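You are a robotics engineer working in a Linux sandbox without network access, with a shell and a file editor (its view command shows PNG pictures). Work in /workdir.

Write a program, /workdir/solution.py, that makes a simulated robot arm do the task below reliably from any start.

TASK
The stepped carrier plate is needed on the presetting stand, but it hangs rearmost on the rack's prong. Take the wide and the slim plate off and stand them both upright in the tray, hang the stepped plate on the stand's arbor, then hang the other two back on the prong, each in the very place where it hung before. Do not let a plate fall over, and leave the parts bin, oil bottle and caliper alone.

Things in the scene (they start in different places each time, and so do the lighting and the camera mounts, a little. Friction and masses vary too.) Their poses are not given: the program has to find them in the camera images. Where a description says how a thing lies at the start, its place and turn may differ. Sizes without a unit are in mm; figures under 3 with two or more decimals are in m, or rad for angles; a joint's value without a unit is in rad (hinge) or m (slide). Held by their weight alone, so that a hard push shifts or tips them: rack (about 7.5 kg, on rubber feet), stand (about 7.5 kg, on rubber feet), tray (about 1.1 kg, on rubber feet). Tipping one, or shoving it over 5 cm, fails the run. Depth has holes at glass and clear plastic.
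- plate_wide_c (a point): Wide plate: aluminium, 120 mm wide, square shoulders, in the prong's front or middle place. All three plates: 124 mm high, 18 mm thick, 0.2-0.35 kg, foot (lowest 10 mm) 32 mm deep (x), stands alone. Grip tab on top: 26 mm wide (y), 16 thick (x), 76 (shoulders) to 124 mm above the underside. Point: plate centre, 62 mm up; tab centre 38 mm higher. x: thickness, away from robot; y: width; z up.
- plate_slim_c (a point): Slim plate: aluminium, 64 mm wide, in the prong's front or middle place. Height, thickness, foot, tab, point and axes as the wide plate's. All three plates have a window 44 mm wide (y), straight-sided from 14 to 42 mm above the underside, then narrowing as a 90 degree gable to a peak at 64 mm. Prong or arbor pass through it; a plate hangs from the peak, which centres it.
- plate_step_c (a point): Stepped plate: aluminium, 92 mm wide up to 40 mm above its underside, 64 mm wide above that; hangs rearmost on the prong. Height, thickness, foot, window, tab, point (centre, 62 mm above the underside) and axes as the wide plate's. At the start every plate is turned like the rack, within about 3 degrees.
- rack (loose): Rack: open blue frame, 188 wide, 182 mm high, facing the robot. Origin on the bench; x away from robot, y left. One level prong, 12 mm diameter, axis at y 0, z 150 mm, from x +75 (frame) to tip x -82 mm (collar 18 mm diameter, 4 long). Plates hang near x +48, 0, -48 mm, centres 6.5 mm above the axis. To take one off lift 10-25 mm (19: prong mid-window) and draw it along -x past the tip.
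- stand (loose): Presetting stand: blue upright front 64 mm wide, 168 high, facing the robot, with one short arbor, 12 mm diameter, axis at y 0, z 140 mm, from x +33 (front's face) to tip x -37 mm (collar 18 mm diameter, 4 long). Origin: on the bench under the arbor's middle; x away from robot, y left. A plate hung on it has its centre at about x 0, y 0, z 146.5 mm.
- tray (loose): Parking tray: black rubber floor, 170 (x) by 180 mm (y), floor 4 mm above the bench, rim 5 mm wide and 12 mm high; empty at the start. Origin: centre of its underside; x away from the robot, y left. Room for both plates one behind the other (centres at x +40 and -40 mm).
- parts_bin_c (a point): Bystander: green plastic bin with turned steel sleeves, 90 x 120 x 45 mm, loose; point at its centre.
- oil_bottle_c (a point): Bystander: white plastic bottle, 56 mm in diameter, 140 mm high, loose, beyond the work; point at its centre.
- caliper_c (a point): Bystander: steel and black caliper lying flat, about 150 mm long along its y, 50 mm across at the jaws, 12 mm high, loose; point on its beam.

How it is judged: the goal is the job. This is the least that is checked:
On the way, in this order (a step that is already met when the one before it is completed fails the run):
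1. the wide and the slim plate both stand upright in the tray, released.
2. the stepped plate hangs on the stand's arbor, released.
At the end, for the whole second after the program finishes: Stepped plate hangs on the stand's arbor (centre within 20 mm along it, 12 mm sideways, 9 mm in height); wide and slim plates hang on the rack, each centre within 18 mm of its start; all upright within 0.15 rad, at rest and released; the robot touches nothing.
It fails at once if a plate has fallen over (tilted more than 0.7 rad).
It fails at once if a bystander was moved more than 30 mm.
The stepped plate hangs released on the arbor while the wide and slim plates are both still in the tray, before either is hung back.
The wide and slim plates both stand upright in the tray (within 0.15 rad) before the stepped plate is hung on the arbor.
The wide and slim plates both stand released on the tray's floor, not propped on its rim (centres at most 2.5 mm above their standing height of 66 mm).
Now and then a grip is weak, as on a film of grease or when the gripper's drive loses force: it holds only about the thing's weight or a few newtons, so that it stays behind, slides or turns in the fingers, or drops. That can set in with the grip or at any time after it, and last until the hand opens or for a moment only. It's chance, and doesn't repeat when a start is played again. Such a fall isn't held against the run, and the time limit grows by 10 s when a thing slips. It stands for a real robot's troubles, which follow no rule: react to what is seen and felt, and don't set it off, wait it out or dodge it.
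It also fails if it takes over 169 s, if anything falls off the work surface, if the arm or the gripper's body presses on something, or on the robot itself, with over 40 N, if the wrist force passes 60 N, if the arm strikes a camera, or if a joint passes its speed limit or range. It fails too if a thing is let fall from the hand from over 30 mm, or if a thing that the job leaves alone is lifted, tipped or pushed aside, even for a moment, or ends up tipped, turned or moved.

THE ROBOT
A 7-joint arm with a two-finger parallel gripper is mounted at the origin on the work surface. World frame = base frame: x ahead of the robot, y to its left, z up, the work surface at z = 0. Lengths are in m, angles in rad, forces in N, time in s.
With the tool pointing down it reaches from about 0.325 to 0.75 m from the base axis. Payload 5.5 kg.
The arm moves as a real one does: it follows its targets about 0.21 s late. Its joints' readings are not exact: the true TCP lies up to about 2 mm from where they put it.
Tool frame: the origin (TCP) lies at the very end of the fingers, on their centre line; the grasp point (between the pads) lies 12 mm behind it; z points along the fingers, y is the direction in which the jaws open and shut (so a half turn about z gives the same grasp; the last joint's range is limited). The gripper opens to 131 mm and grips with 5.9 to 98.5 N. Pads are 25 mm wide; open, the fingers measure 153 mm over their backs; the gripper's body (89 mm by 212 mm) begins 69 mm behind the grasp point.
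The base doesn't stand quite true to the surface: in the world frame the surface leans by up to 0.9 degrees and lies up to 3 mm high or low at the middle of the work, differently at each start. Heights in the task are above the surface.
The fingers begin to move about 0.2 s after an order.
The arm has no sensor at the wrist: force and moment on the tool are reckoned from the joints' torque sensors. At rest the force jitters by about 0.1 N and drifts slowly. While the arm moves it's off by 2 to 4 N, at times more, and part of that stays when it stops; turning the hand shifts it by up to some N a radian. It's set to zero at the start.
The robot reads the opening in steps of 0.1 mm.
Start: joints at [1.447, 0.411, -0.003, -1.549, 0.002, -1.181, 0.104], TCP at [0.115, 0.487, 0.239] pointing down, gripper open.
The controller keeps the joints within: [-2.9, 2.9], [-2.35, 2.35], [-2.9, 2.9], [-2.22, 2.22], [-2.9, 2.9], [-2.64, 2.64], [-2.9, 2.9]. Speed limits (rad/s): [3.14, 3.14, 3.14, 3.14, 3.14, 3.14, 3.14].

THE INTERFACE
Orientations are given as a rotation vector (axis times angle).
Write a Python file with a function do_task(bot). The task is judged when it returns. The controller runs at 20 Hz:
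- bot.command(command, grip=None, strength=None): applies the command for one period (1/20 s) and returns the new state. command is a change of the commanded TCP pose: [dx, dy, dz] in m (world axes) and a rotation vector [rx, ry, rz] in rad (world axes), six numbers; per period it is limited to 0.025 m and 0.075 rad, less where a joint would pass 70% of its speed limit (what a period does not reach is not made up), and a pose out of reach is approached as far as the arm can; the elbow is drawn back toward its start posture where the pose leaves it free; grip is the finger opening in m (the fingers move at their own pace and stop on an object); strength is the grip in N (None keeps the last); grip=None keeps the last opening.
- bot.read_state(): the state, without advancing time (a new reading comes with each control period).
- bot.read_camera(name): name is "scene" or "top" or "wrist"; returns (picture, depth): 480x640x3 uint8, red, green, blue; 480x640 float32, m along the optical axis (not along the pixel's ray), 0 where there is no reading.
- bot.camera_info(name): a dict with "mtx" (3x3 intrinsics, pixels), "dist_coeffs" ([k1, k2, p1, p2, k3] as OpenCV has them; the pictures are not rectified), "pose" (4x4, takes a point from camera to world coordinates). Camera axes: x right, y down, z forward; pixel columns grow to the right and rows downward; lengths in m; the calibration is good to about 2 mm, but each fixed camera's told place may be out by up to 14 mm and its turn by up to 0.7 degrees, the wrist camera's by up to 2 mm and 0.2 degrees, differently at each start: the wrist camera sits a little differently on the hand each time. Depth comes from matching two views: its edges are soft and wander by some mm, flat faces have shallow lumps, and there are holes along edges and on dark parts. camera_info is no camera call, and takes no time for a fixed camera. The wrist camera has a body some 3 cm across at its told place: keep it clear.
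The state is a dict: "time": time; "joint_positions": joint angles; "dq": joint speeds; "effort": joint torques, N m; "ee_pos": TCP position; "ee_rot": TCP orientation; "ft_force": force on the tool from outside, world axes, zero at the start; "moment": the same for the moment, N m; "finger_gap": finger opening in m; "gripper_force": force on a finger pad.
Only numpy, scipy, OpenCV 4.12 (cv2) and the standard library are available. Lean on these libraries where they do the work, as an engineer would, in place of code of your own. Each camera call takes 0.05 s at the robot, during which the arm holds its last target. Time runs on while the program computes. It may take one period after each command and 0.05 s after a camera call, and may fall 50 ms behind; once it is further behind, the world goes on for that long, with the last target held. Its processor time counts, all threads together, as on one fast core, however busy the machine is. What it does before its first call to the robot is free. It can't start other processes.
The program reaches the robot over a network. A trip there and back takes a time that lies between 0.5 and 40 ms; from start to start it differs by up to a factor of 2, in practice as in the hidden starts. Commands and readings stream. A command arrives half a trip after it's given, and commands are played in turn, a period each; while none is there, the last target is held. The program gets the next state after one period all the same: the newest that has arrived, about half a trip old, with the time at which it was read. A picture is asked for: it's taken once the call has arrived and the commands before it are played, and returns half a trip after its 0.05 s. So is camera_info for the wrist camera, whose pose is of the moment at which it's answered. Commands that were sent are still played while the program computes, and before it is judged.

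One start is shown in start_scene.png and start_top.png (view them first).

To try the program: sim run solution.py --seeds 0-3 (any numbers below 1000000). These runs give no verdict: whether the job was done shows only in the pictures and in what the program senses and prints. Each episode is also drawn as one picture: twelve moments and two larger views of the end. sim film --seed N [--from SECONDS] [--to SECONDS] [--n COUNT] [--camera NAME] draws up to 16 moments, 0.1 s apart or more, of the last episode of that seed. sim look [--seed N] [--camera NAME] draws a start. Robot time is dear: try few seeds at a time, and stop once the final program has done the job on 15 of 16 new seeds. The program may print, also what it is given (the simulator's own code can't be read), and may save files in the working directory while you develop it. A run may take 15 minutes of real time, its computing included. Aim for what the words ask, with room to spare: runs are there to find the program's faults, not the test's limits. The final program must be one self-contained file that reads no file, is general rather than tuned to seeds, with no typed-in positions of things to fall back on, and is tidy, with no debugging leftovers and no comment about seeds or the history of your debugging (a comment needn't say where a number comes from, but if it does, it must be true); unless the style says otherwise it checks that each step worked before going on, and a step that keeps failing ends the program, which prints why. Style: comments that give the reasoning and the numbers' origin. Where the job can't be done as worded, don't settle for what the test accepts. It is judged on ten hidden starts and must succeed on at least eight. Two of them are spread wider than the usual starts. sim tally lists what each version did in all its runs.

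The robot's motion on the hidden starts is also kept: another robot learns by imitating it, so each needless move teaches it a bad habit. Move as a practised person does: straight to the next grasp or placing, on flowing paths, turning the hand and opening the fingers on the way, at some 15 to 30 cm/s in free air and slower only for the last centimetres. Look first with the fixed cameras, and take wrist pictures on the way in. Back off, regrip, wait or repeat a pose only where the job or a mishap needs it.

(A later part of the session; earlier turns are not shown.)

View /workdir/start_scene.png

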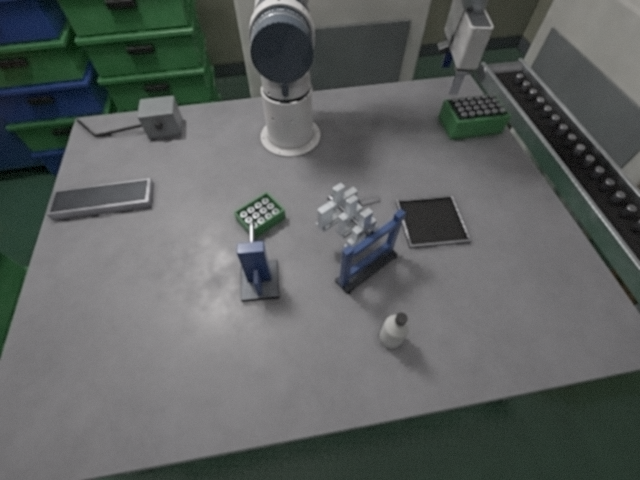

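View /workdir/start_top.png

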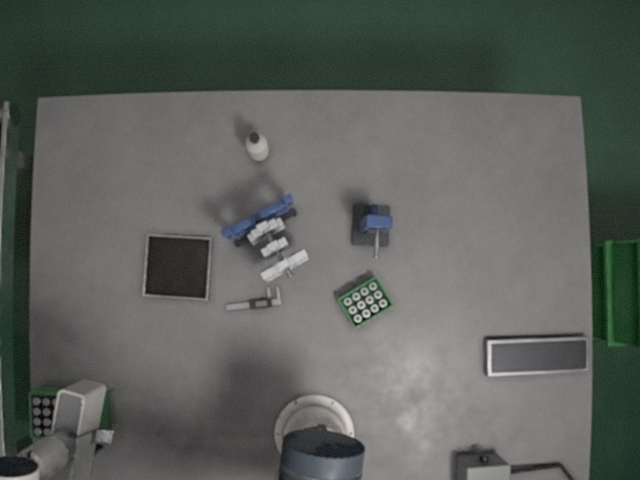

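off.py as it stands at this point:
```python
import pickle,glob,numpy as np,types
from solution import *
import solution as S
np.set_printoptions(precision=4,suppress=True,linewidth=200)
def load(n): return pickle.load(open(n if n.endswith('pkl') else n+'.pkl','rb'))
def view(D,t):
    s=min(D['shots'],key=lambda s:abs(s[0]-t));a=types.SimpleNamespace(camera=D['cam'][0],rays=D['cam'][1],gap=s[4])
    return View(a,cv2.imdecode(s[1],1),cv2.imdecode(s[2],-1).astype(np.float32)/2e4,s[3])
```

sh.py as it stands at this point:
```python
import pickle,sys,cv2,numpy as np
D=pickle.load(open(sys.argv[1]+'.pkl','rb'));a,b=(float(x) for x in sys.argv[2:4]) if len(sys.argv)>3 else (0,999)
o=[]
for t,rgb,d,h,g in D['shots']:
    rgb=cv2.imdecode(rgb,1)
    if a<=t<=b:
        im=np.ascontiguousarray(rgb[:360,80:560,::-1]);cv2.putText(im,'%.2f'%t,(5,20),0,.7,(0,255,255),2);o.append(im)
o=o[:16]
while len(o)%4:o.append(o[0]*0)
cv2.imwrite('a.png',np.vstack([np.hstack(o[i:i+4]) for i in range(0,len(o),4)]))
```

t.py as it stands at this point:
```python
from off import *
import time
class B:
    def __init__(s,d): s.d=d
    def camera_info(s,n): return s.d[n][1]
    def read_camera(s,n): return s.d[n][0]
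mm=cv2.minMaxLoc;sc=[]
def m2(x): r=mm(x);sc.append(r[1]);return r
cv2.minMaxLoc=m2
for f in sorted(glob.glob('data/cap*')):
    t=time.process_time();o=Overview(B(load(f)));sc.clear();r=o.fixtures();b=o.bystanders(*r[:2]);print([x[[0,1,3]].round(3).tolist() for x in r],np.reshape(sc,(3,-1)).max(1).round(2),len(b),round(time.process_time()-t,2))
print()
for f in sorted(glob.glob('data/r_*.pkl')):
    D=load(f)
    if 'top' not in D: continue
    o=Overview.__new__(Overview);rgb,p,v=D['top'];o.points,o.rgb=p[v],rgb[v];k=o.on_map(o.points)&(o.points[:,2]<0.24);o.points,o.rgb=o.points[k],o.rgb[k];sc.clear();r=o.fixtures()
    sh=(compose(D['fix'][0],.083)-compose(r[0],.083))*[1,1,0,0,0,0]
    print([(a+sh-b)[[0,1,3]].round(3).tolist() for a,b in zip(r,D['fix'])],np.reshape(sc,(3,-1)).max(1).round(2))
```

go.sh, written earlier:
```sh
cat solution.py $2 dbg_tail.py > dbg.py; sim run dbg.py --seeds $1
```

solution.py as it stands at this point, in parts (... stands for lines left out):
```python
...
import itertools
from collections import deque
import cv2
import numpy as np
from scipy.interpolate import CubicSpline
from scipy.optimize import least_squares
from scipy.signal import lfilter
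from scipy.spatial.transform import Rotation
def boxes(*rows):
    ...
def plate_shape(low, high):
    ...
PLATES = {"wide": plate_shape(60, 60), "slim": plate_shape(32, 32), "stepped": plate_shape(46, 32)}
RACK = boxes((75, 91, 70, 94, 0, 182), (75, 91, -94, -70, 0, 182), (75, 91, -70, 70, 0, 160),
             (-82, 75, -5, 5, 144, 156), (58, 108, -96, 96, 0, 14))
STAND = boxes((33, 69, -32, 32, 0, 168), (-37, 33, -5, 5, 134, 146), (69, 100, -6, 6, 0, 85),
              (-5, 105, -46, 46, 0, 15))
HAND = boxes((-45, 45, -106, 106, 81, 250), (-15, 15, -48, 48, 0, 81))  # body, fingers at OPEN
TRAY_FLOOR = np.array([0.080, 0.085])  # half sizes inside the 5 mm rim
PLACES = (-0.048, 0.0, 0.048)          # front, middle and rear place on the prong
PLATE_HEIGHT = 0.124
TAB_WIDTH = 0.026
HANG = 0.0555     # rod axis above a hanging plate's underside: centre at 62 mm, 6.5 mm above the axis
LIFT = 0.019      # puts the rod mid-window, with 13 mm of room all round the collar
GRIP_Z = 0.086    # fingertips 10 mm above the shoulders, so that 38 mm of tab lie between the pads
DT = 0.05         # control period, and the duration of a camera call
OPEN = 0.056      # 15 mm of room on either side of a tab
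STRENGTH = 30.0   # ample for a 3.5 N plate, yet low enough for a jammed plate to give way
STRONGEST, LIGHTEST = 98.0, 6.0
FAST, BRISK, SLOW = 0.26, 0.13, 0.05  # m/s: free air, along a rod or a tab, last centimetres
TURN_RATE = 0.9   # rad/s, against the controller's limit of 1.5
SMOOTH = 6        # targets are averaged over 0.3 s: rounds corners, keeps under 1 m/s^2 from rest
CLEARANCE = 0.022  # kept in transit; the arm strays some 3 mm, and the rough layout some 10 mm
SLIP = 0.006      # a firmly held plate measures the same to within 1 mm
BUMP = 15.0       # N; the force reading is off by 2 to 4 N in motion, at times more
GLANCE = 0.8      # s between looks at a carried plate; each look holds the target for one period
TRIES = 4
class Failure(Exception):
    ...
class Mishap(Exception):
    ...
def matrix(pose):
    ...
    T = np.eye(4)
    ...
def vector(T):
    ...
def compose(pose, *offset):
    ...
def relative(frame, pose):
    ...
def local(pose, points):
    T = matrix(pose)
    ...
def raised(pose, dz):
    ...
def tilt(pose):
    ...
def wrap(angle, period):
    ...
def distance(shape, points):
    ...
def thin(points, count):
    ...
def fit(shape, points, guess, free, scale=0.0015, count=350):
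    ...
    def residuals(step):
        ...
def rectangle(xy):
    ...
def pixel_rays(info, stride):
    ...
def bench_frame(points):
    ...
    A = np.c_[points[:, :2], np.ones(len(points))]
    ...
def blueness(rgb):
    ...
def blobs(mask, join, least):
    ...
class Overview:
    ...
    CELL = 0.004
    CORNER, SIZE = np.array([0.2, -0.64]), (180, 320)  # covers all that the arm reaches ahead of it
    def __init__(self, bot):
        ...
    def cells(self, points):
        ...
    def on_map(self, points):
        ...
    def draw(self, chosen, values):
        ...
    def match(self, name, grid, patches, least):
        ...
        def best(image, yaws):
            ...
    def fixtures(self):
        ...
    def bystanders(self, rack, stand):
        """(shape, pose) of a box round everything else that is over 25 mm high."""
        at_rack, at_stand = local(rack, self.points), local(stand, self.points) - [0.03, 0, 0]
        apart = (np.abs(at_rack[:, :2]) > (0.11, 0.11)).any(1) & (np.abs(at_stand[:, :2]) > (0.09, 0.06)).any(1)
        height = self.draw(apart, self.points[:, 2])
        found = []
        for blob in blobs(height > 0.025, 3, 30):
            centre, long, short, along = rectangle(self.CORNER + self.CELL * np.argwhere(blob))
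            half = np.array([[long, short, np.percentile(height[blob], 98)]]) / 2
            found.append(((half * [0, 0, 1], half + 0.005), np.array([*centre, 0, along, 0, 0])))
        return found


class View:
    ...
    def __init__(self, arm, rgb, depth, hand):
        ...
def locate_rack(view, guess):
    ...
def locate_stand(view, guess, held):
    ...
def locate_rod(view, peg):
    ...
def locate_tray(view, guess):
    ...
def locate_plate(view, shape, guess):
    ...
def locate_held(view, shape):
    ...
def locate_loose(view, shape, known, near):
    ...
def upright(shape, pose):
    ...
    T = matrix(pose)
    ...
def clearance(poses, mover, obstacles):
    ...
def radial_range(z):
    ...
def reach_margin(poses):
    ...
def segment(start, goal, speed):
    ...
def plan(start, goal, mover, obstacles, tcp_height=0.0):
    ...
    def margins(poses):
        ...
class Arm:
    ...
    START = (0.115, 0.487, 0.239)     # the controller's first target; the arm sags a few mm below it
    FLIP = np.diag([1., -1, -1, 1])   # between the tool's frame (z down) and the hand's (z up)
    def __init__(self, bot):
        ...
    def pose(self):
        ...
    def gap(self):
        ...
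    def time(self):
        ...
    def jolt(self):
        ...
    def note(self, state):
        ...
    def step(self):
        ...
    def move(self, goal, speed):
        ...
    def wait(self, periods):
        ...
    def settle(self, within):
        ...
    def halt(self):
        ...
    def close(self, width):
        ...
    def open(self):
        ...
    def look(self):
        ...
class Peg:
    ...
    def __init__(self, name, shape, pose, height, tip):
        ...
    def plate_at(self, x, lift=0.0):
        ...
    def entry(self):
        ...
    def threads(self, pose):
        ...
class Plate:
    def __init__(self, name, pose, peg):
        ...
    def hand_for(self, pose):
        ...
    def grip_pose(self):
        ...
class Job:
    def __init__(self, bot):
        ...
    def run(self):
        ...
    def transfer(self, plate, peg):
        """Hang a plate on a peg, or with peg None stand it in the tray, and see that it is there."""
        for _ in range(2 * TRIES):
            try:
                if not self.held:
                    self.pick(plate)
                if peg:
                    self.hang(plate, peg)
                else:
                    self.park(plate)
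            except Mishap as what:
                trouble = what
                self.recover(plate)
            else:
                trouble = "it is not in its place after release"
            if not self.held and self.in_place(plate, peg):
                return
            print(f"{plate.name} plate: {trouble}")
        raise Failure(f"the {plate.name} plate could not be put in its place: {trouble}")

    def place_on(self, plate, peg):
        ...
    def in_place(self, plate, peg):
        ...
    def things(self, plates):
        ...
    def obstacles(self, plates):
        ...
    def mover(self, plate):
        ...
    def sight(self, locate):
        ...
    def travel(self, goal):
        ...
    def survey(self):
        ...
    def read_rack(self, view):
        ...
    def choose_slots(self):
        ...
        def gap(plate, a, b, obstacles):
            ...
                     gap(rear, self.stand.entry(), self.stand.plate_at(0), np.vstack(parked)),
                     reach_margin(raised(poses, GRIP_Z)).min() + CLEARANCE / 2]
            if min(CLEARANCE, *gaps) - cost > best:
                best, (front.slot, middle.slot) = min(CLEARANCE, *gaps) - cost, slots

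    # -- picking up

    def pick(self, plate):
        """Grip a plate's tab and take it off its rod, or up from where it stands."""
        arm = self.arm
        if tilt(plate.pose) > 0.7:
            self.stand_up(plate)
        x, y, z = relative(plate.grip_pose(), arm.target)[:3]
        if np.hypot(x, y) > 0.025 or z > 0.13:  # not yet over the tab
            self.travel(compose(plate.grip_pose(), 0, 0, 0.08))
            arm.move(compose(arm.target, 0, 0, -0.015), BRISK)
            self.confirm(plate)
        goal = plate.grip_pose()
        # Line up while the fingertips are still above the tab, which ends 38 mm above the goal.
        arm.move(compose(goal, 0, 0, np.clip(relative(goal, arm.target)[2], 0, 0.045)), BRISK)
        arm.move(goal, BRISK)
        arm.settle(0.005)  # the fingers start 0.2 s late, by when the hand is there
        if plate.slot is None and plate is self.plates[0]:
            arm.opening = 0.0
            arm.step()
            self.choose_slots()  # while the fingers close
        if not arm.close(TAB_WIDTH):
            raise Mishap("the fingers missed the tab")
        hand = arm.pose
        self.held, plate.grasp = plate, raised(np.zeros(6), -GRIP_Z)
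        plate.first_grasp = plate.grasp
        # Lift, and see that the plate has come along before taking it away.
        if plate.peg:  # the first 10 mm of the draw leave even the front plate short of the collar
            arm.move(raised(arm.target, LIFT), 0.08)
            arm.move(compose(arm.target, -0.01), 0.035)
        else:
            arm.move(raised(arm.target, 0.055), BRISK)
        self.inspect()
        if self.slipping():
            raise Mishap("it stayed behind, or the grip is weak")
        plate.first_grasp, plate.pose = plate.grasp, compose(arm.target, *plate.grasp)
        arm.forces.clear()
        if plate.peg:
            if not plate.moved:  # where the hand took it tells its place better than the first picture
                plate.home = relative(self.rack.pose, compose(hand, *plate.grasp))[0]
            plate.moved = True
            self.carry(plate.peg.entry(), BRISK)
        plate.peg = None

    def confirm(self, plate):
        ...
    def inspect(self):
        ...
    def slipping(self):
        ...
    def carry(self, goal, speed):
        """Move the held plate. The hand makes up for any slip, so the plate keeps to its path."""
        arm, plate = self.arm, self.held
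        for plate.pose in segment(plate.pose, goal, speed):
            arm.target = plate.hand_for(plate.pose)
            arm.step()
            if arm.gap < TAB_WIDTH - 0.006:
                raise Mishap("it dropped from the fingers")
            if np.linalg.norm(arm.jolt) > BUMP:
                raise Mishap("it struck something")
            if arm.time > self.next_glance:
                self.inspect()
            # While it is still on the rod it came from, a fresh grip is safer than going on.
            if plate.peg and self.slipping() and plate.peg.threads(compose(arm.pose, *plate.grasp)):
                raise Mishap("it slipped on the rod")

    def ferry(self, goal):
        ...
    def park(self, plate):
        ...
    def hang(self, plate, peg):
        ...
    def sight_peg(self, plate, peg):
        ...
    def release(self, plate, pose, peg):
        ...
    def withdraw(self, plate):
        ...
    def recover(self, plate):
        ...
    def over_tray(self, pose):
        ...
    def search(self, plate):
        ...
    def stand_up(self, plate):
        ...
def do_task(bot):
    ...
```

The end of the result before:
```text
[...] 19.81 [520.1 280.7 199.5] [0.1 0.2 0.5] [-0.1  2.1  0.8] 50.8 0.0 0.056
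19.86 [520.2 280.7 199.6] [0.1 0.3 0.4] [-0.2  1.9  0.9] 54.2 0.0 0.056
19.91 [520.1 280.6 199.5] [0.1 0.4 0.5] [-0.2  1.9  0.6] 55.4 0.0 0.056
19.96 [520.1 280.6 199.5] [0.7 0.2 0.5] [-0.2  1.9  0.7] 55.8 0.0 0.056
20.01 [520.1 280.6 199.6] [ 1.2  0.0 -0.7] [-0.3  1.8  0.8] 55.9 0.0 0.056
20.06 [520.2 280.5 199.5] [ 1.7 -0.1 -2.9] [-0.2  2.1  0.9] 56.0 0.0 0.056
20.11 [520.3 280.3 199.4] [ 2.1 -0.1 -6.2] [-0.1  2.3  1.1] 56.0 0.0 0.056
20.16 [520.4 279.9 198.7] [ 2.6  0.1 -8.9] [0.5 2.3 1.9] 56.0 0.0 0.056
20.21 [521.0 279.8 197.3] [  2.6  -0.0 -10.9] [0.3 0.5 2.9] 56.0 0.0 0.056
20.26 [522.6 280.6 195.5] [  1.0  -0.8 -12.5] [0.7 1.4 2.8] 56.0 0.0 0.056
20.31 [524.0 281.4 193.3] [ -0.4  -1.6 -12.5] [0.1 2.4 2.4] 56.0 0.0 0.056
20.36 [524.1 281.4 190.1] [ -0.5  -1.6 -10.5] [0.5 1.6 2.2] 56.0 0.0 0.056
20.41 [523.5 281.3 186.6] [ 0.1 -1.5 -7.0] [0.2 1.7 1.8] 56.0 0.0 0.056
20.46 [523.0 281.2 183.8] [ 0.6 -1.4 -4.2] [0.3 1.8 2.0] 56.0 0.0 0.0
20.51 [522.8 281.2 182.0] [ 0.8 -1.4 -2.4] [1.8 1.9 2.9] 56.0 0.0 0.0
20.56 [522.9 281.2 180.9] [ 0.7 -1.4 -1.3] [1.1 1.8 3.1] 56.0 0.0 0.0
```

```bash
cd /workdir; python3 - <<'E'
s=open('solution.py').read()
s=s.replace("self.pick(plate)\n","self.pick(plate, peg)\n").replace('''    def pick(self, plate):
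        """Grip a plate's tab and take it off its rod, or up from where it stands."""''','''    def pick(self, plate, bound_for):
        """Grip a plate's tab and lift it; draw it off its rod unless that is the one it is bound for."""''')
s=s.replace('''        if plate.peg:
            if not plate.moved:''','''        if plate.peg and plate.peg is not bound_for:
            if not plate.moved:''')
s=s.replace('''        arm, plate = self.arm, self.held
        for plate.pose in segment(plate.pose, goal, speed):''','''        arm, plate = self.arm, self.held
        if self.slipping():  # a weak grip has little to spare for acceleration
            speed = min(speed, BRISK)
        for plate.pose in segment(plate.pose, goal, speed):''')
open('solution.py','w').write(s)
E
cat > fuzz.py <<'E'
from off import *
import time,collections
rng=np.random.default_rng(0);res=collections.Counter();T=[]
def foot(p,x0,x1,y): return upright(boxes((x0,x1,-y,y,0,100)),p)
for it in range(3000):
    rack=np.array([rng.uniform(.42,.66),rng.uniform(-.42,.42),0,rng.uniform(-.45,.45),0,0]);st=np.array([rng.uniform(.45,.7),rng.uniform(-.42,.42),0,rng.uniform(-.35,.35),0,0]);tr=np.array([rng.uniform(.42,.67),rng.uniform(-.4,.4),.004,rng.uniform(-.25,.25),0,0])
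    F=[np.r_[foot(rack,55,110,97),foot(rack,-130,60,65)],foot(st,-90,105,50),foot(tr,-85,85,90)]
    if min(clearance(np.zeros((1,6)),F[i],F[j]).min() for i,j in((0,1),(0,2),(1,2)))<0.012: continue
    if max(np.hypot(*compose(rack,.048)[:2]),np.hypot(*st[:2]))>.74 or np.hypot(*tr[:2])>.72: continue
    j=Job.__new__(Job);j.rack=Peg('r',RACK,rack,.15,-.082);j.stand=Peg('s',STAND,st,.14,-.037);j.tray=tr;j.others=[]
    j.plates=[Plate(n,j.rack.plate_at(x),j.rack) for n,x in zip((('wide','slim'),('slim','wide'))[it%2]+('stepped',),PLACES)]
    t=time.time();j.choose_slots();T.append(time.time()-t);f,m,r=j.plates;H=upright(HAND,np.zeros(6));cur=np.array([.115,.487,.239,1.34,0,0]);worst=1;k=''
    try:
        for n,(p,peg) in enumerate(((f,None),(m,None),(r,j.stand),(m,j.rack),(f,j.rack))):
            k=f'empty{n}';plan(cur,compose(p.grip_pose(),0,0,.08 if n else .13),H,j.obstacles(j.plates))
            o=j.obstacles([q for q in j.plates if q is not p]);s=p.peg.entry() if p.peg else raised(p.pose,.055)
            e=peg.plate_at(j.place_on(p,peg)) if peg else compose(tr,*p.slot);g=compose(peg.entry(),-.008) if peg else raised(e,.07)
            k=f'carry{n}';plan(s,g,j.mover(p),o,GRIP_Z)
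            if not peg: worst=min(worst,clearance(np.array([e,g]),j.mover(p),o).min())
            else: worst=min(worst,clearance(np.array([g]),j.mover(p),o).min())
            if p.peg: worst=min(worst,clearance(np.array([s]),j.mover(p),o).min())
            p.pose,p.peg=e,peg;cur=raised(e,.151)
        res['ok' if worst>0.008 else 'tight' if worst>0 else 'collide']+=1;res['turned']+=abs(f.slot[3])>.1
    except Failure: res[k]+=1;print(k,rack[[0,1,3]],st[[0,1,3]],tr[[0,1,3]],f.slot[[0,1,3]],m.slot[[0,1,3]])
    if len(T)>=400:break
print(res,np.max(T))
E
OMP_NUM_THREADS=1 python3 fuzz.py
mv data/r_* old/;(cat inj.py; echo "PLAN={1:(2.6,0.04,3),4:(3.0,0.04,3)}") > i1.py; bash go.sh 0-0 i1.py;(cat inj.py; echo "PLAN={1:(0.0,0.027,5),3:(0.7,0.04,12),6:(2.4,0.0275,2),7:(0.0,0.028,12)}") > i2.py; bash go.sh 10-10 i2.py
```

```text
Counter({'ok': 400, 'turned': np.int64(5)}) 0.12795042991638184
seed 0: ran (67.73 s, 0.47 s of it while the program computed)
  peaks (forces smoothed over 0.04 s; joint_speed as a share of its limit): {'wrist_N': 10.01, 'joint_speed': 0.29}
  printed:
    slim plate: it dropped from the fingers
    slim plate: it stayed behind, or the grip is weak
    wide plate: it dropped from the fingers
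    slim home -0.0499 rel [-0.0486  0.0052  0.0933  0.0042  0.      0.0495] slot [0.04 0.   0.  ]
    wide home 0.0018 rel [ 0.0016  0.0012  0.0935 -0.0006  0.      0.0249] slot [-0.04  0.    0.  ]
    stepped home 0.0485 rel [-0.      0.0005  0.0839  0.0265  0.      0.0269] slot None
      6.83 !! inject 0.04 3 [ 0.4634  0.1995  0.1963 -0.2133 -0.0021 -0.0001]
      7.33 !! park Mishap('it dropped from the fingers')
     11.63 !! pick Mishap('it stayed behind, or the grip is weak')
     25.36 !! inject 0.04 3 [ 0.4304  0.2271  0.1994 -0.2086 -0.002   0.0023]
     25.86 !! park Mishap('it dropped from the fingers')
    data/r_217271539
seed 0 drawn, picture: /workdir/pics/film_39_0.png
1 run
seed 10: ran (43.5 s, 0.42 s of it while the program computed)
  peaks (forces smoothed over 0.04 s; joint_speed as a share of its limit): {'wrist_N': 10.29, 'joint_speed': 0.24}
  printed:
    wide plate: it stayed behind, or the grip is weak
    slim plate: it slipped on the rod
    slim plate: it dropped from the fingers
    Stopped: the slim plate has fallen where the hand cannot stand it up
    wide home -0.0493 rel [ 0.0358 -0.2261  0.0033  0.0399  0.     -0.0009] slot [0.04 0.   0.  ]
    slim home 0.0001 rel [-0.1138  0.056   0.0308 -0.1198  0.0616 -1.5772] slot [-0.04  0.    0.  ]
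    stepped home 0.0495 rel [0.0002 0.0006 0.084  0.014  0.     0.0201] slot None
      4.29 !! inject 0.027 5 [ 0.5031  0.2836  0.1764 -0.0809  0.0034 -0.0022]
      4.94 !! pick Mishap('it stayed behind, or the grip is weak')
     16.07 !! inject 0.04 12 [ 0.5509  0.2796  0.1983 -0.0854 -0.0038  0.0008]
     16.32 !! pick Mishap('it slipped on the rod')
     39.87 !! inject 0.0275 2 [ 0.4362  0.2852  0.1982 -0.0821 -0.0006  0.0014]
     40.27 !! hang Mishap('it dropped from the fingers')
     41.92 !! stand_up Failure('the slim plate has fallen where the hand cannot stand it up')
     41.92 !! pick Failure('the slim plate has fallen where the hand cannot stand it up')
    data/r_217356226
seed 10 drawn, picture: /workdir/pics/film_40_10.png
1 run
```

```bash
cd /workdir; awk '($1>6.5&&$1<17)||($1>25&&$1<33)' data/r_217271539.txt; awk '($1>4&&$1<8)||($1>16&&$1<23)' data/r_217356226.txt; python3 sh.py data/r_217271539 7 32; sim tally | tail -4
```

View /workdir/a.png

```text
  6.83 !! inject 0.04 3 [ 0.4634  0.1995  0.1963 -0.2133 -0.0021 -0.0001]
  6.88     locate_held [ 0.0006  0.     -0.0833  0.      0.      0.    ] 12ms
  7.33 !! park Mishap('it dropped from the fingers')
  7.33 recover slim
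  7.47 search slim
  8.93     locate_loose [ 0.5135  0.1548  0.     -0.0174 -0.1513 -0.0121] 154ms
  8.93 pick slim 
  8.93     plan [[0.489, 0.157, 0.164, -0.017]] 2ms
  9.58 confirm slim
  9.73     locate_plate [ 0.5133  0.1575  0.     -0.0213 -0.1514 -0.0039] 11ms
 11.63     locate_held [-0.0185  0.     -0.084   0.      0.1616  0.    ] 10ms
 11.63 !! pick Mishap('it stayed behind, or the grip is weak')
 11.63 recover slim
 11.93     locate_held [-0.0184  0.     -0.084   0.      0.1604  0.    ] 16ms
 11.93 release slim  
 12.19     locate_held [-0.0183  0.     -0.0841  0.      0.1588  0.    ] 16ms
 12.64     locate_held [-0.0182  0.     -0.0841  0.      0.1583  0.    ] 12ms
 13.54 confirm slim
 13.69     locate_plate [ 0.4952  0.1524 -0.0012 -0.0208  0.      0.0098] 15ms
 13.69 pick slim 
 14.94     locate_held [-0.0012  0.     -0.0845  0.      0.      0.    ] 17ms
 14.94 park slim
 14.94     plan [[0.643, -0.126, 0.074, -0.17]] 2ms
 15.94     locate_held [-0.0012  0.     -0.0844  0.      0.      0.    ] 15ms
 16.60     locate_held [-0.0012  0.     -0.0846  0.      0.      0.    ] 11ms
 16.65     locate_tray [ 0.607  -0.1102  0.0031 -0.1581  0.      0.    ] 17ms
 16.95 release slim  
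 25.06     locate_held [-0.0008  0.     -0.0857  0.      0.      0.    ] 13ms
 25.36 !! inject 0.04 3 [ 0.4304  0.2271  0.1994 -0.2086 -0.002   0.0023]
 25.86 !! park Mishap('it dropped from the fingers')
 25.86 recover wide
 26.01 search wide
 27.46     locate_loose [ 0.4479  0.096  -0.0012 -0.131   0.0104  0.0015] 168ms
 27.46 pick wide 
 27.46     plan [[0.449, 0.096, 0.165, -0.131]] 3ms
 28.01 confirm wide
 28.16     locate_plate [ 0.4487  0.0986 -0.0013 -0.1476  0.0105 -0.0008] 10ms
 30.07     locate_held [-0.0009  0.     -0.0857  0.      0.      0.    ] 14ms
 30.07 park wide
 30.07     plan [[0.568, -0.104, 0.073, -0.158]] 4ms
 31.07     locate_held [-0.0008  0.     -0.0859  0.      0.      0.    ] 19ms
 31.42     locate_held [-0.0009  0.     -0.0859  0.      0.      0.    ] 15ms
 31.47     locate_tray [ 0.6078 -0.1111  0.0032 -0.1589  0.      0.    ] 20ms
 31.77 release wide  
 32.07     locate_held [-0.0009  0.     -0.0861  0.      0.      0.    ] 15ms
 32.92 withdraw wide
  4.29 !! inject 0.027 5 [ 0.5031  0.2836  0.1764 -0.0809  0.0034 -0.0022]
  4.94     locate_held [ 0.0024  0.     -0.0964  0.      0.      0.    ] 12ms
  4.94 !! pick Mishap('it stayed behind, or the grip is weak')
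  4.94 recover wide
  5.25     locate_held [ 0.0023  0.     -0.0965  0.      0.      0.    ] 14ms
  5.25 release wide  rack
  6.45 confirm wide
  6.60     locate_plate [ 0.5032  0.2814  0.0933 -0.0677  0.      0.0483] 18ms
  6.60 pick wide 
 16.02     locate_held [-0.0011  0.     -0.0854  0.      0.      0.    ] 15ms
 16.07 !! inject 0.04 12 [ 0.5509  0.2796  0.1983 -0.0854 -0.0038  0.0008]
 16.32 !! pick Mishap('it slipped on the rod')
 16.32 recover slim
 16.62     locate_held [ 0.0035  0.     -0.1059  0.      0.      0.    ] 12ms
 16.62 release slim  rack
 16.92     locate_held [-0.0014  0.     -0.1046  0.      0.      0.    ] 12ms
 17.37 confirm slim
 17.52     locate_plate [ 0.5348  0.2824  0.0937 -0.0784  0.      0.0318] 11ms
 17.52 pick slim 
 19.27     locate_held [ 0.0001  0.     -0.0857  0.      0.      0.    ] 18ms
 19.93 park slim
 19.93     plan [[0.405, 0.206, 0.112, -0.07], [0.426, 0.112, 0.112, -0.056], [0.49, 0.052, 0.073, -0.045]] 7ms
 20.27     locate_held [ 0.0001  0.     -0.0855  0.      0.      0.    ] 19ms
 21.27     locate_held [ 0.      0.     -0.0854  0.      0.      0.    ] 15ms
 21.58     locate_held [-0.0002  0.     -0.0852  0.      0.      0.    ] 11ms
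 21.63     locate_tray [ 0.5309  0.0496  0.0037 -0.0566  0.      0.    ] 17ms
 21.93 release slim  
 22.23     locate_held [-0.0002  0.     -0.0854  0.      0.      0.    ] 17ms
version 9, dbg.py: 2 runs, on seeds 9-10; peak wrist force 12 N, highest fall 72 mm, largest shift of a thing to be left alone 262 mm
version 10, dbg.py: 1 runs, on seeds 0; peak wrist force 10 N, highest fall 83 mm, largest shift of a thing to be left alone 3 mm
version 11, dbg.py: 1 runs, on seeds 10; peak wrist force 10 N, highest fall 88 mm, largest shift of a thing to be left alone 278 mm
The program as it stands hasn't run.
```

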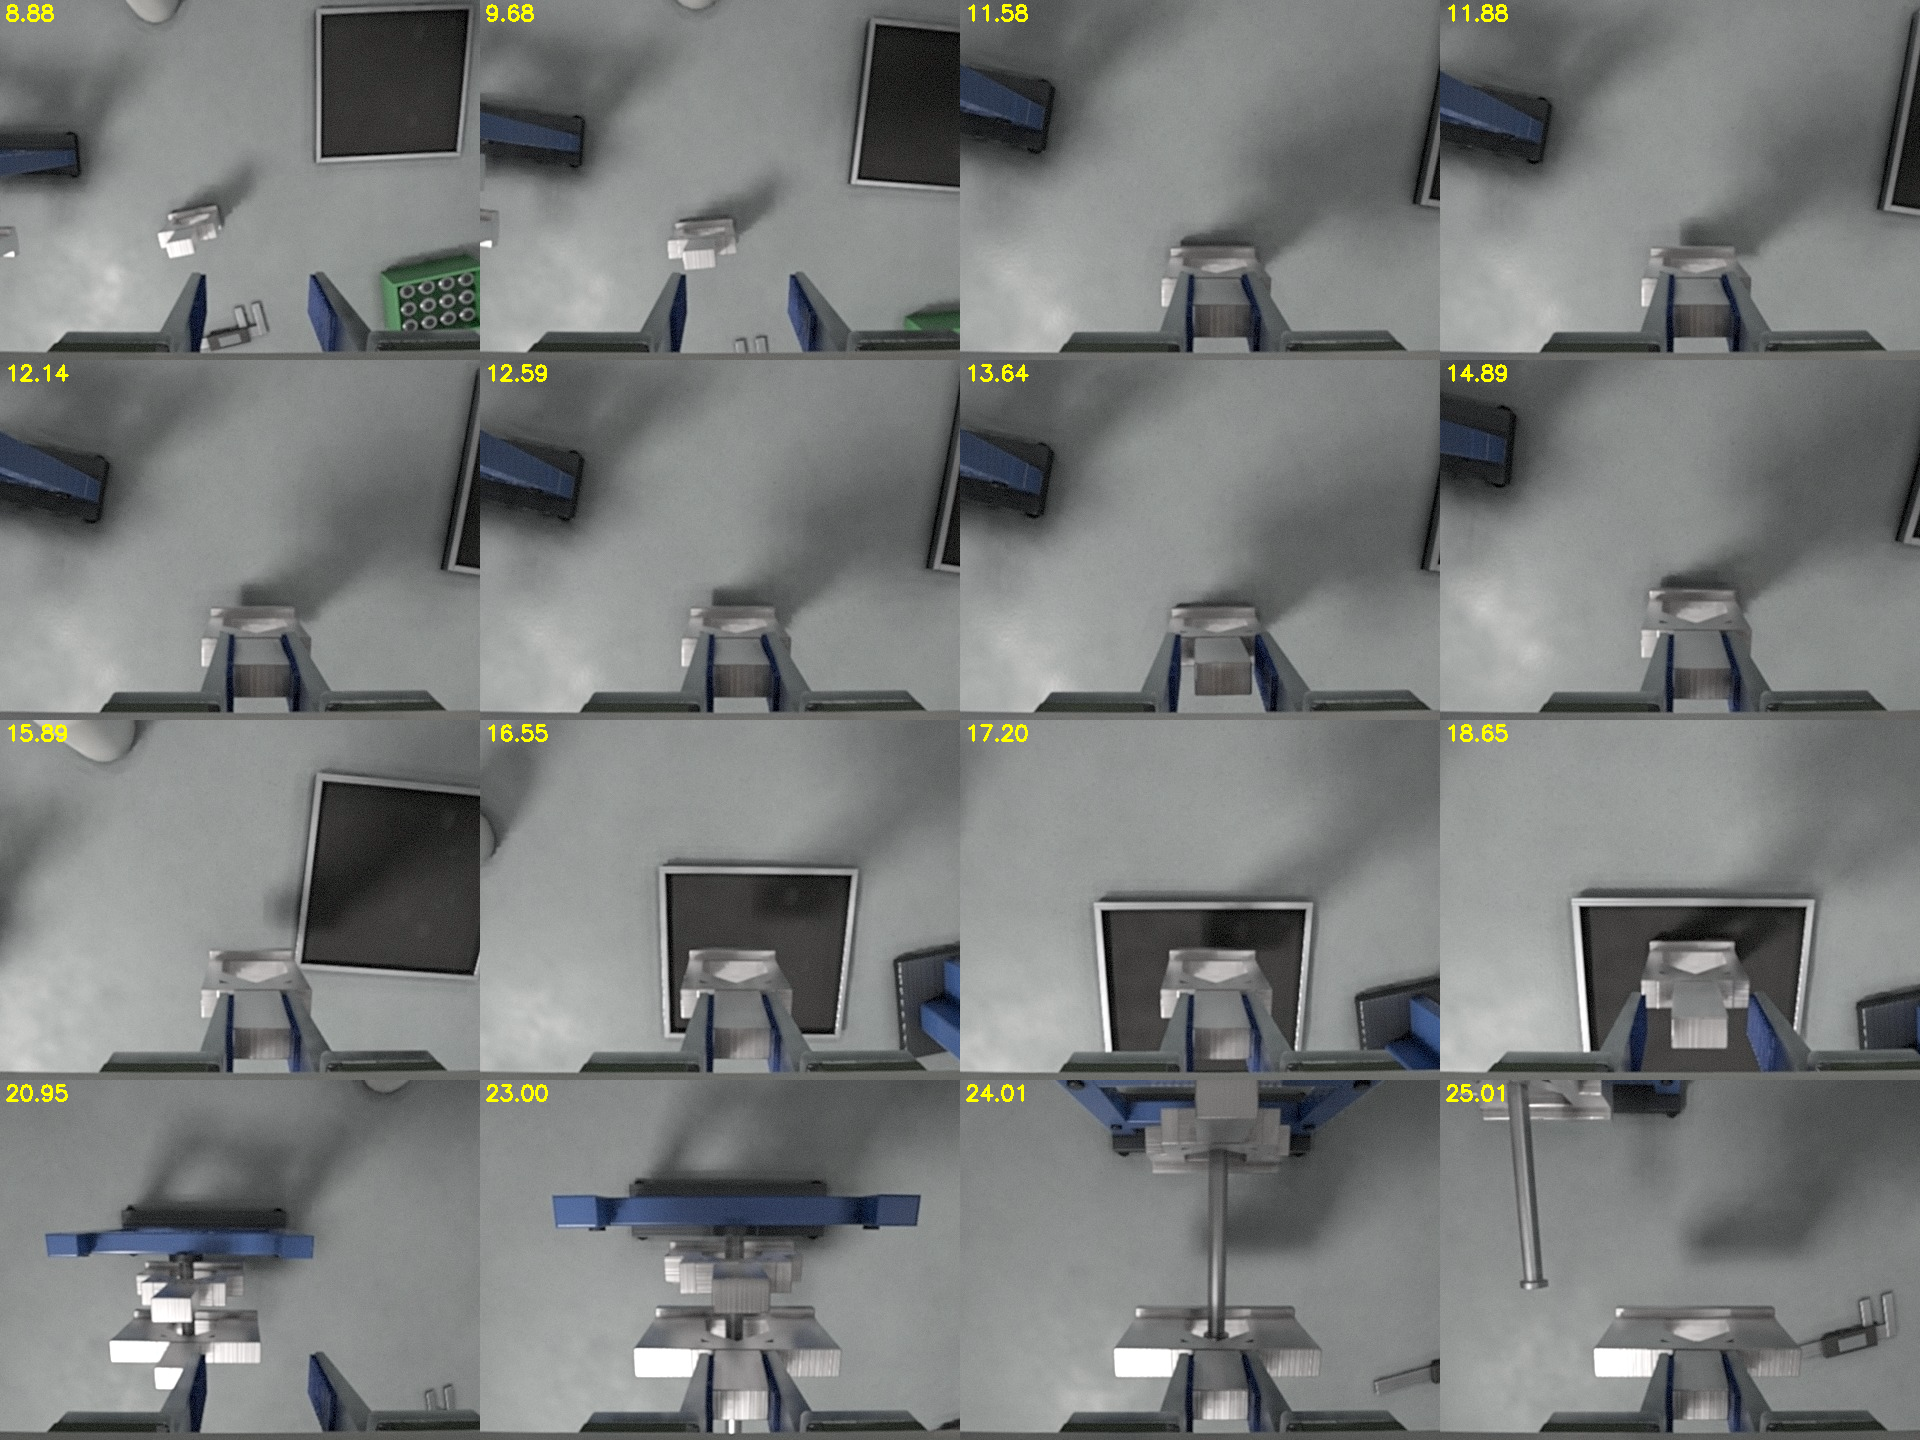

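```bash
cd /workdir; tail -6 data/r_217356226.txt; cat > t.py <<'E'
from off import *
D=load('data/r_217356226');print(D['fix'][:3])
for f in sorted(glob.glob('data/r_*.pkl')+glob.glob('old/r_21[67]*.pkl')):
    D=load(f);print(f)
    for s,p in D['fix'][3]: print('   ',s[1][0],p[:2],'rel rack',relative(D['fix'][0],p)[:2])
E
python3 t.py; python3 sh.py data/r_217356226 39 50
```

View /workdir/a.png

```text
 40.42 search slim
 41.92     locate_loose [ 0.4438  0.344   0.0313 -0.2003  0.0616 -1.5772] 211ms
 41.92 pick slim rack
 41.92 stand_up slim
 41.92 !! stand_up Failure('the slim plate has fallen where the hand cannot stand it up')
 41.92 !! pick Failure('the slim plate has fallen where the hand cannot stand it up')
(array([ 0.5528,  0.2791,  0.0005, -0.0805,  0.    ,  0.    ]), array([ 0.5369, -0.2649, -0.0003,  0.0838,  0.    ,  0.    ]), array([ 0.5309,  0.0496,  0.0037, -0.0566,  0.    ,  0.    ]))
data/r_217271539.pkl
    [0.085  0.035  0.0249] [ 0.2094 -0.5593] rel rack [-0.1009 -1.0021]
    [0.065  0.053  0.0227] [ 0.3194 -0.1473] rel rack [-0.0912 -0.5757]
    [0.0407 0.031  0.0744] [0.7658 0.1282] rel rack [ 0.2776 -0.2027]
data/r_217356226.pkl
    [0.085  0.039  0.0241] [ 0.2147 -0.5531] rel rack [-0.27   -0.8567]
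    [0.0691 0.0539 0.0233] [ 0.3369 -0.2029] rel rack [-0.1764 -0.4978]
    [0.0372 0.0353 0.0758] [0.7837 0.1217] rel rack [ 0.2429 -0.1383]
old/r_216609983.pkl
    [0.089  0.035  0.0259] [ 0.2165 -0.5557] rel rack [-0.4672 -0.7879]
    [0.07   0.0524 0.024 ] [ 0.372  -0.1685] rel rack [-0.2315 -0.4436]
    [0.0443 0.0336 0.0755] [0.8139 0.0727] rel rack [ 0.2521 -0.3038]
old/r_216616525.pkl
    [0.101  0.027  0.0247] [ 0.2225 -0.5729] rel rack [-0.3711 -0.2374]
    [0.0679 0.0556 0.0226] [ 0.3087 -0.1386] rel rack [-0.1765  0.1603]
    [0.0453 0.0331 0.074 ] [0.7977 0.0884] rel rack [0.3544 0.2542]
old/r_216616896.pkl
    [0.093  0.027  0.0244] [ 0.2225 -0.5806] rel rack [-0.2847 -0.9505]
    [0.0666 0.054  0.0239] [ 0.3253 -0.2159] rel rack [-0.1495 -0.5965]
    [0.043  0.037  0.0753] [0.7785 0.1154] rel rack [ 0.3317 -0.3074]
old/r_216637186.pkl
    [0.085 0.033 0.025] [ 0.2195 -0.5441] rel rack [-0.2705 -0.4757]
    [0.0668 0.0519 0.0228] [ 0.3204 -0.1813] rel rack [-0.2126 -0.1036]
    [0.0598 0.0224 0.0558] [ 0.6573 -0.1831] rel rack [ 0.1222 -0.0661]
    [0.037  0.035  0.0734] [0.7395 0.0939] rel rack [0.1716 0.2185]
old/r_216928436.pkl
    [0.101  0.041  0.0243] [ 0.2087 -0.5694] rel rack [-0.32   -0.7568]
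    [0.0688 0.0541 0.0225] [ 0.2955 -0.1273] rel rack [-0.2147 -0.3187]
    [0.0416 0.0194 0.033 ] [0.5995 0.3005] rel rack [0.107  0.0959]
    [0.0549 0.0114 0.0326] [0.6164 0.1608] rel rack [ 0.118  -0.0443]
    [0.043  0.035  0.0749] [0.7627 0.0646] rel rack [ 0.2602 -0.1466]
old/r_216973588.pkl
    [0.101  0.041  0.0243] [ 0.2071 -0.569 ] rel rack [-0.3315 -0.7505]
    [0.0688 0.0541 0.0225] [ 0.2938 -0.1269] rel rack [-0.2196 -0.3141]
    [0.0416 0.0194 0.033 ] [0.5979 0.3008] rel rack [0.1084 0.0956]
    [0.0549 0.0114 0.0326] [0.6148 0.1612] rel rack [ 0.1173 -0.0448]
    [0.043  0.035  0.0749] [0.7611 0.065 ] rel rack [ 0.2579 -0.1492]
old/r_217029140.pkl
    [0.085  0.039  0.0241] [ 0.2123 -0.5518] rel rack [-0.2767 -0.8529]
    [0.0691 0.0539 0.0233] [ 0.3344 -0.2015] rel rack [-0.1803 -0.4947]
    [0.0372 0.0353 0.0758] [0.7813 0.123 ] rel rack [ 0.2418 -0.1386]
```

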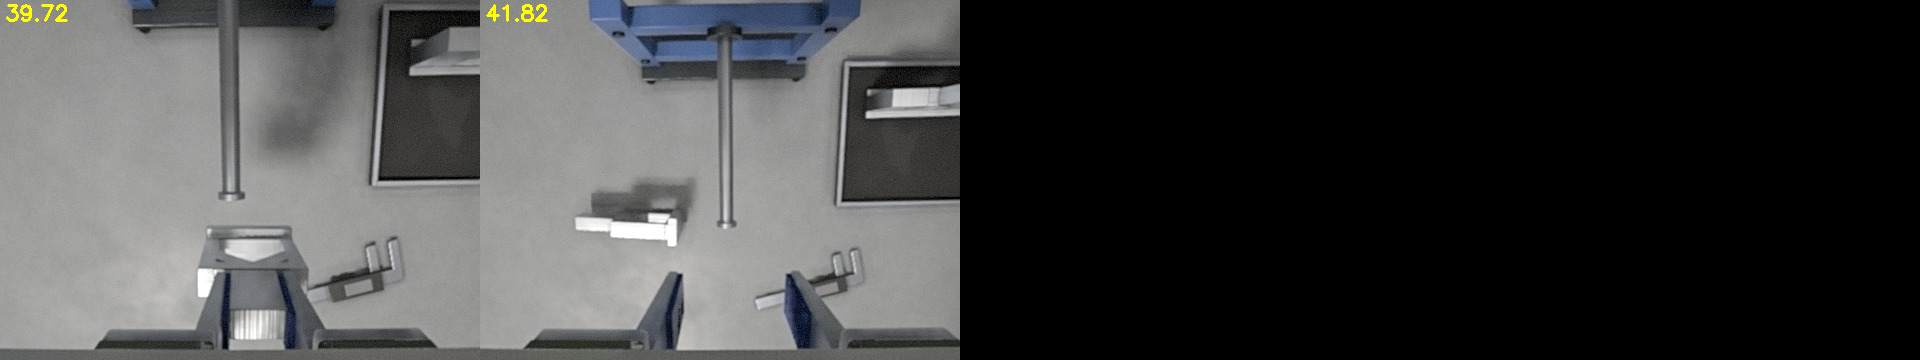

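```bash
cd /workdir; sed -i 's/apart = (np.abs(at_rack\[:, :2\]) > (0.11, 0.11)).any(1)/apart = (np.abs(at_rack[:, :2]) > 0.125).any(1)/' solution.py; cat > top.py <<'E'

def _run(s):
    s.survey();f,m,r=s.plates;a=s.arm
    for p,d in ((f,(1,0)),(f,(0,-1)),(m,(-1,0))):
        s.pick(p,None);spot=np.array([0.5+0.04*(d[0]<0)-0.05*(d[0]>0),0.14,-0.001,0,0,0]);s.ferry(raised(spot,.04));s.release(p,spot,None);s.withdraw(p)
        a.opening=0.0;d=np.array(d,float);a.move(np.r_[spot[:2]-d*.04,.15,0,0,0],FAST);a.move(np.r_[spot[:2]-d*.04,.105,0,0,0],BRISK);a.move(np.r_[spot[:2]+d*(.03 if d[0] else .06),.105,0,0,0],BRISK);a.wait(20)
        s.search(p);print(p.name,'fallen',p.pose)
        try: s.transfer(p,None);print('parked',p.pose)
        except Failure as e: print(e)
Job.run=_run
E
mv data/r_* old/; bash go.sh 0-0 top.py; grep -E "loose|stand_up|!!" data/r_*.txt
```

```text
seed 0: stopped at 14.96 s: the force at the wrist passed 60 N (14.96 s, 0.2 s of it while the program computed)
  peaks (forces smoothed over 0.04 s; joint_speed as a share of its limit): {'wrist_N': 60.26, 'joint_speed': 0.23}
  printed:
    slim fallen [ 0.5833  0.1171  0.0043 -0.2745 -1.4241 -0.0695]
    Traceback (most recent call last):
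      File "/workdir/dbg.py", line 1123, in do_task
        try: _do(B())
             ~~~^^^^^
      File "/workdir/dbg.py", line 1068, in do_task
        Job(bot).run()
        ~~~~~~~~~~~~^^
      File "/workdir/dbg.py", line 1078, in _run
        try: s.transfer(p,None);print('parked',p.pose)
             ~~~~~~~~~~^^^^^^^^
      File "/workdir/dbg.py", line 697, in transfer
        self.pick(plate, peg)
        ~~~~~~~~~^^^^^^^^^^^^
      File "/workdir/dbg.py", line 1100, in g
        try: return f(s,*a,**k)
                    ~^^^^^^^^^^
      File "/workdir/dbg.py", line 823, in pick
        self.stand_up(plate)
        ~~~~~~~~~~~~~^^^^^^^
      File "/workdir/dbg.py", line 1100, in g
        try: return f(s,*a,**k)
                    ~^^^^^^^^^^
      File "/workdir/dbg.py", line 1055, in stand_up
        arm.settle(0.002)
        ~~~~~~~~~~^^^^^^^
      File "/workdir/dbg.py", line 593, in settle
        self.step()
        ~~~~~~~~~^^
      File "/workdir/dbg.py", line 1111, in _s
        _D['log'].append((s.state,s.pose,np.mean(s.recent,axis=0),s.opening));_st(s)
                                                                              ~~~^^^
      File "/workdir/dbg.py", line 576, in step
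        self.note(self.bot.command(share * np.r_[shift, turn], self.opening, self.strength))
                  ~~~~~~~~~~~~~~~~^^^^^^^^^^^^^^^^^^^^^^^^^^^^^^^^^^^^^^^^^^^^^^^^^^^^^^^^^
    Over: ended
seed 0 drawn, picture: /workdir/pics/film_41_0.png
1 run
grep: data/r_*.txt: No such file or directory
```

```bash
cd /workdir; sim film --seed 0 --from 9 --to 15 --n 12 --camera wrist
```

View /workdir/pics/film_41_0.png

```text
picture: /workdir/pics/part_1_0.png
```

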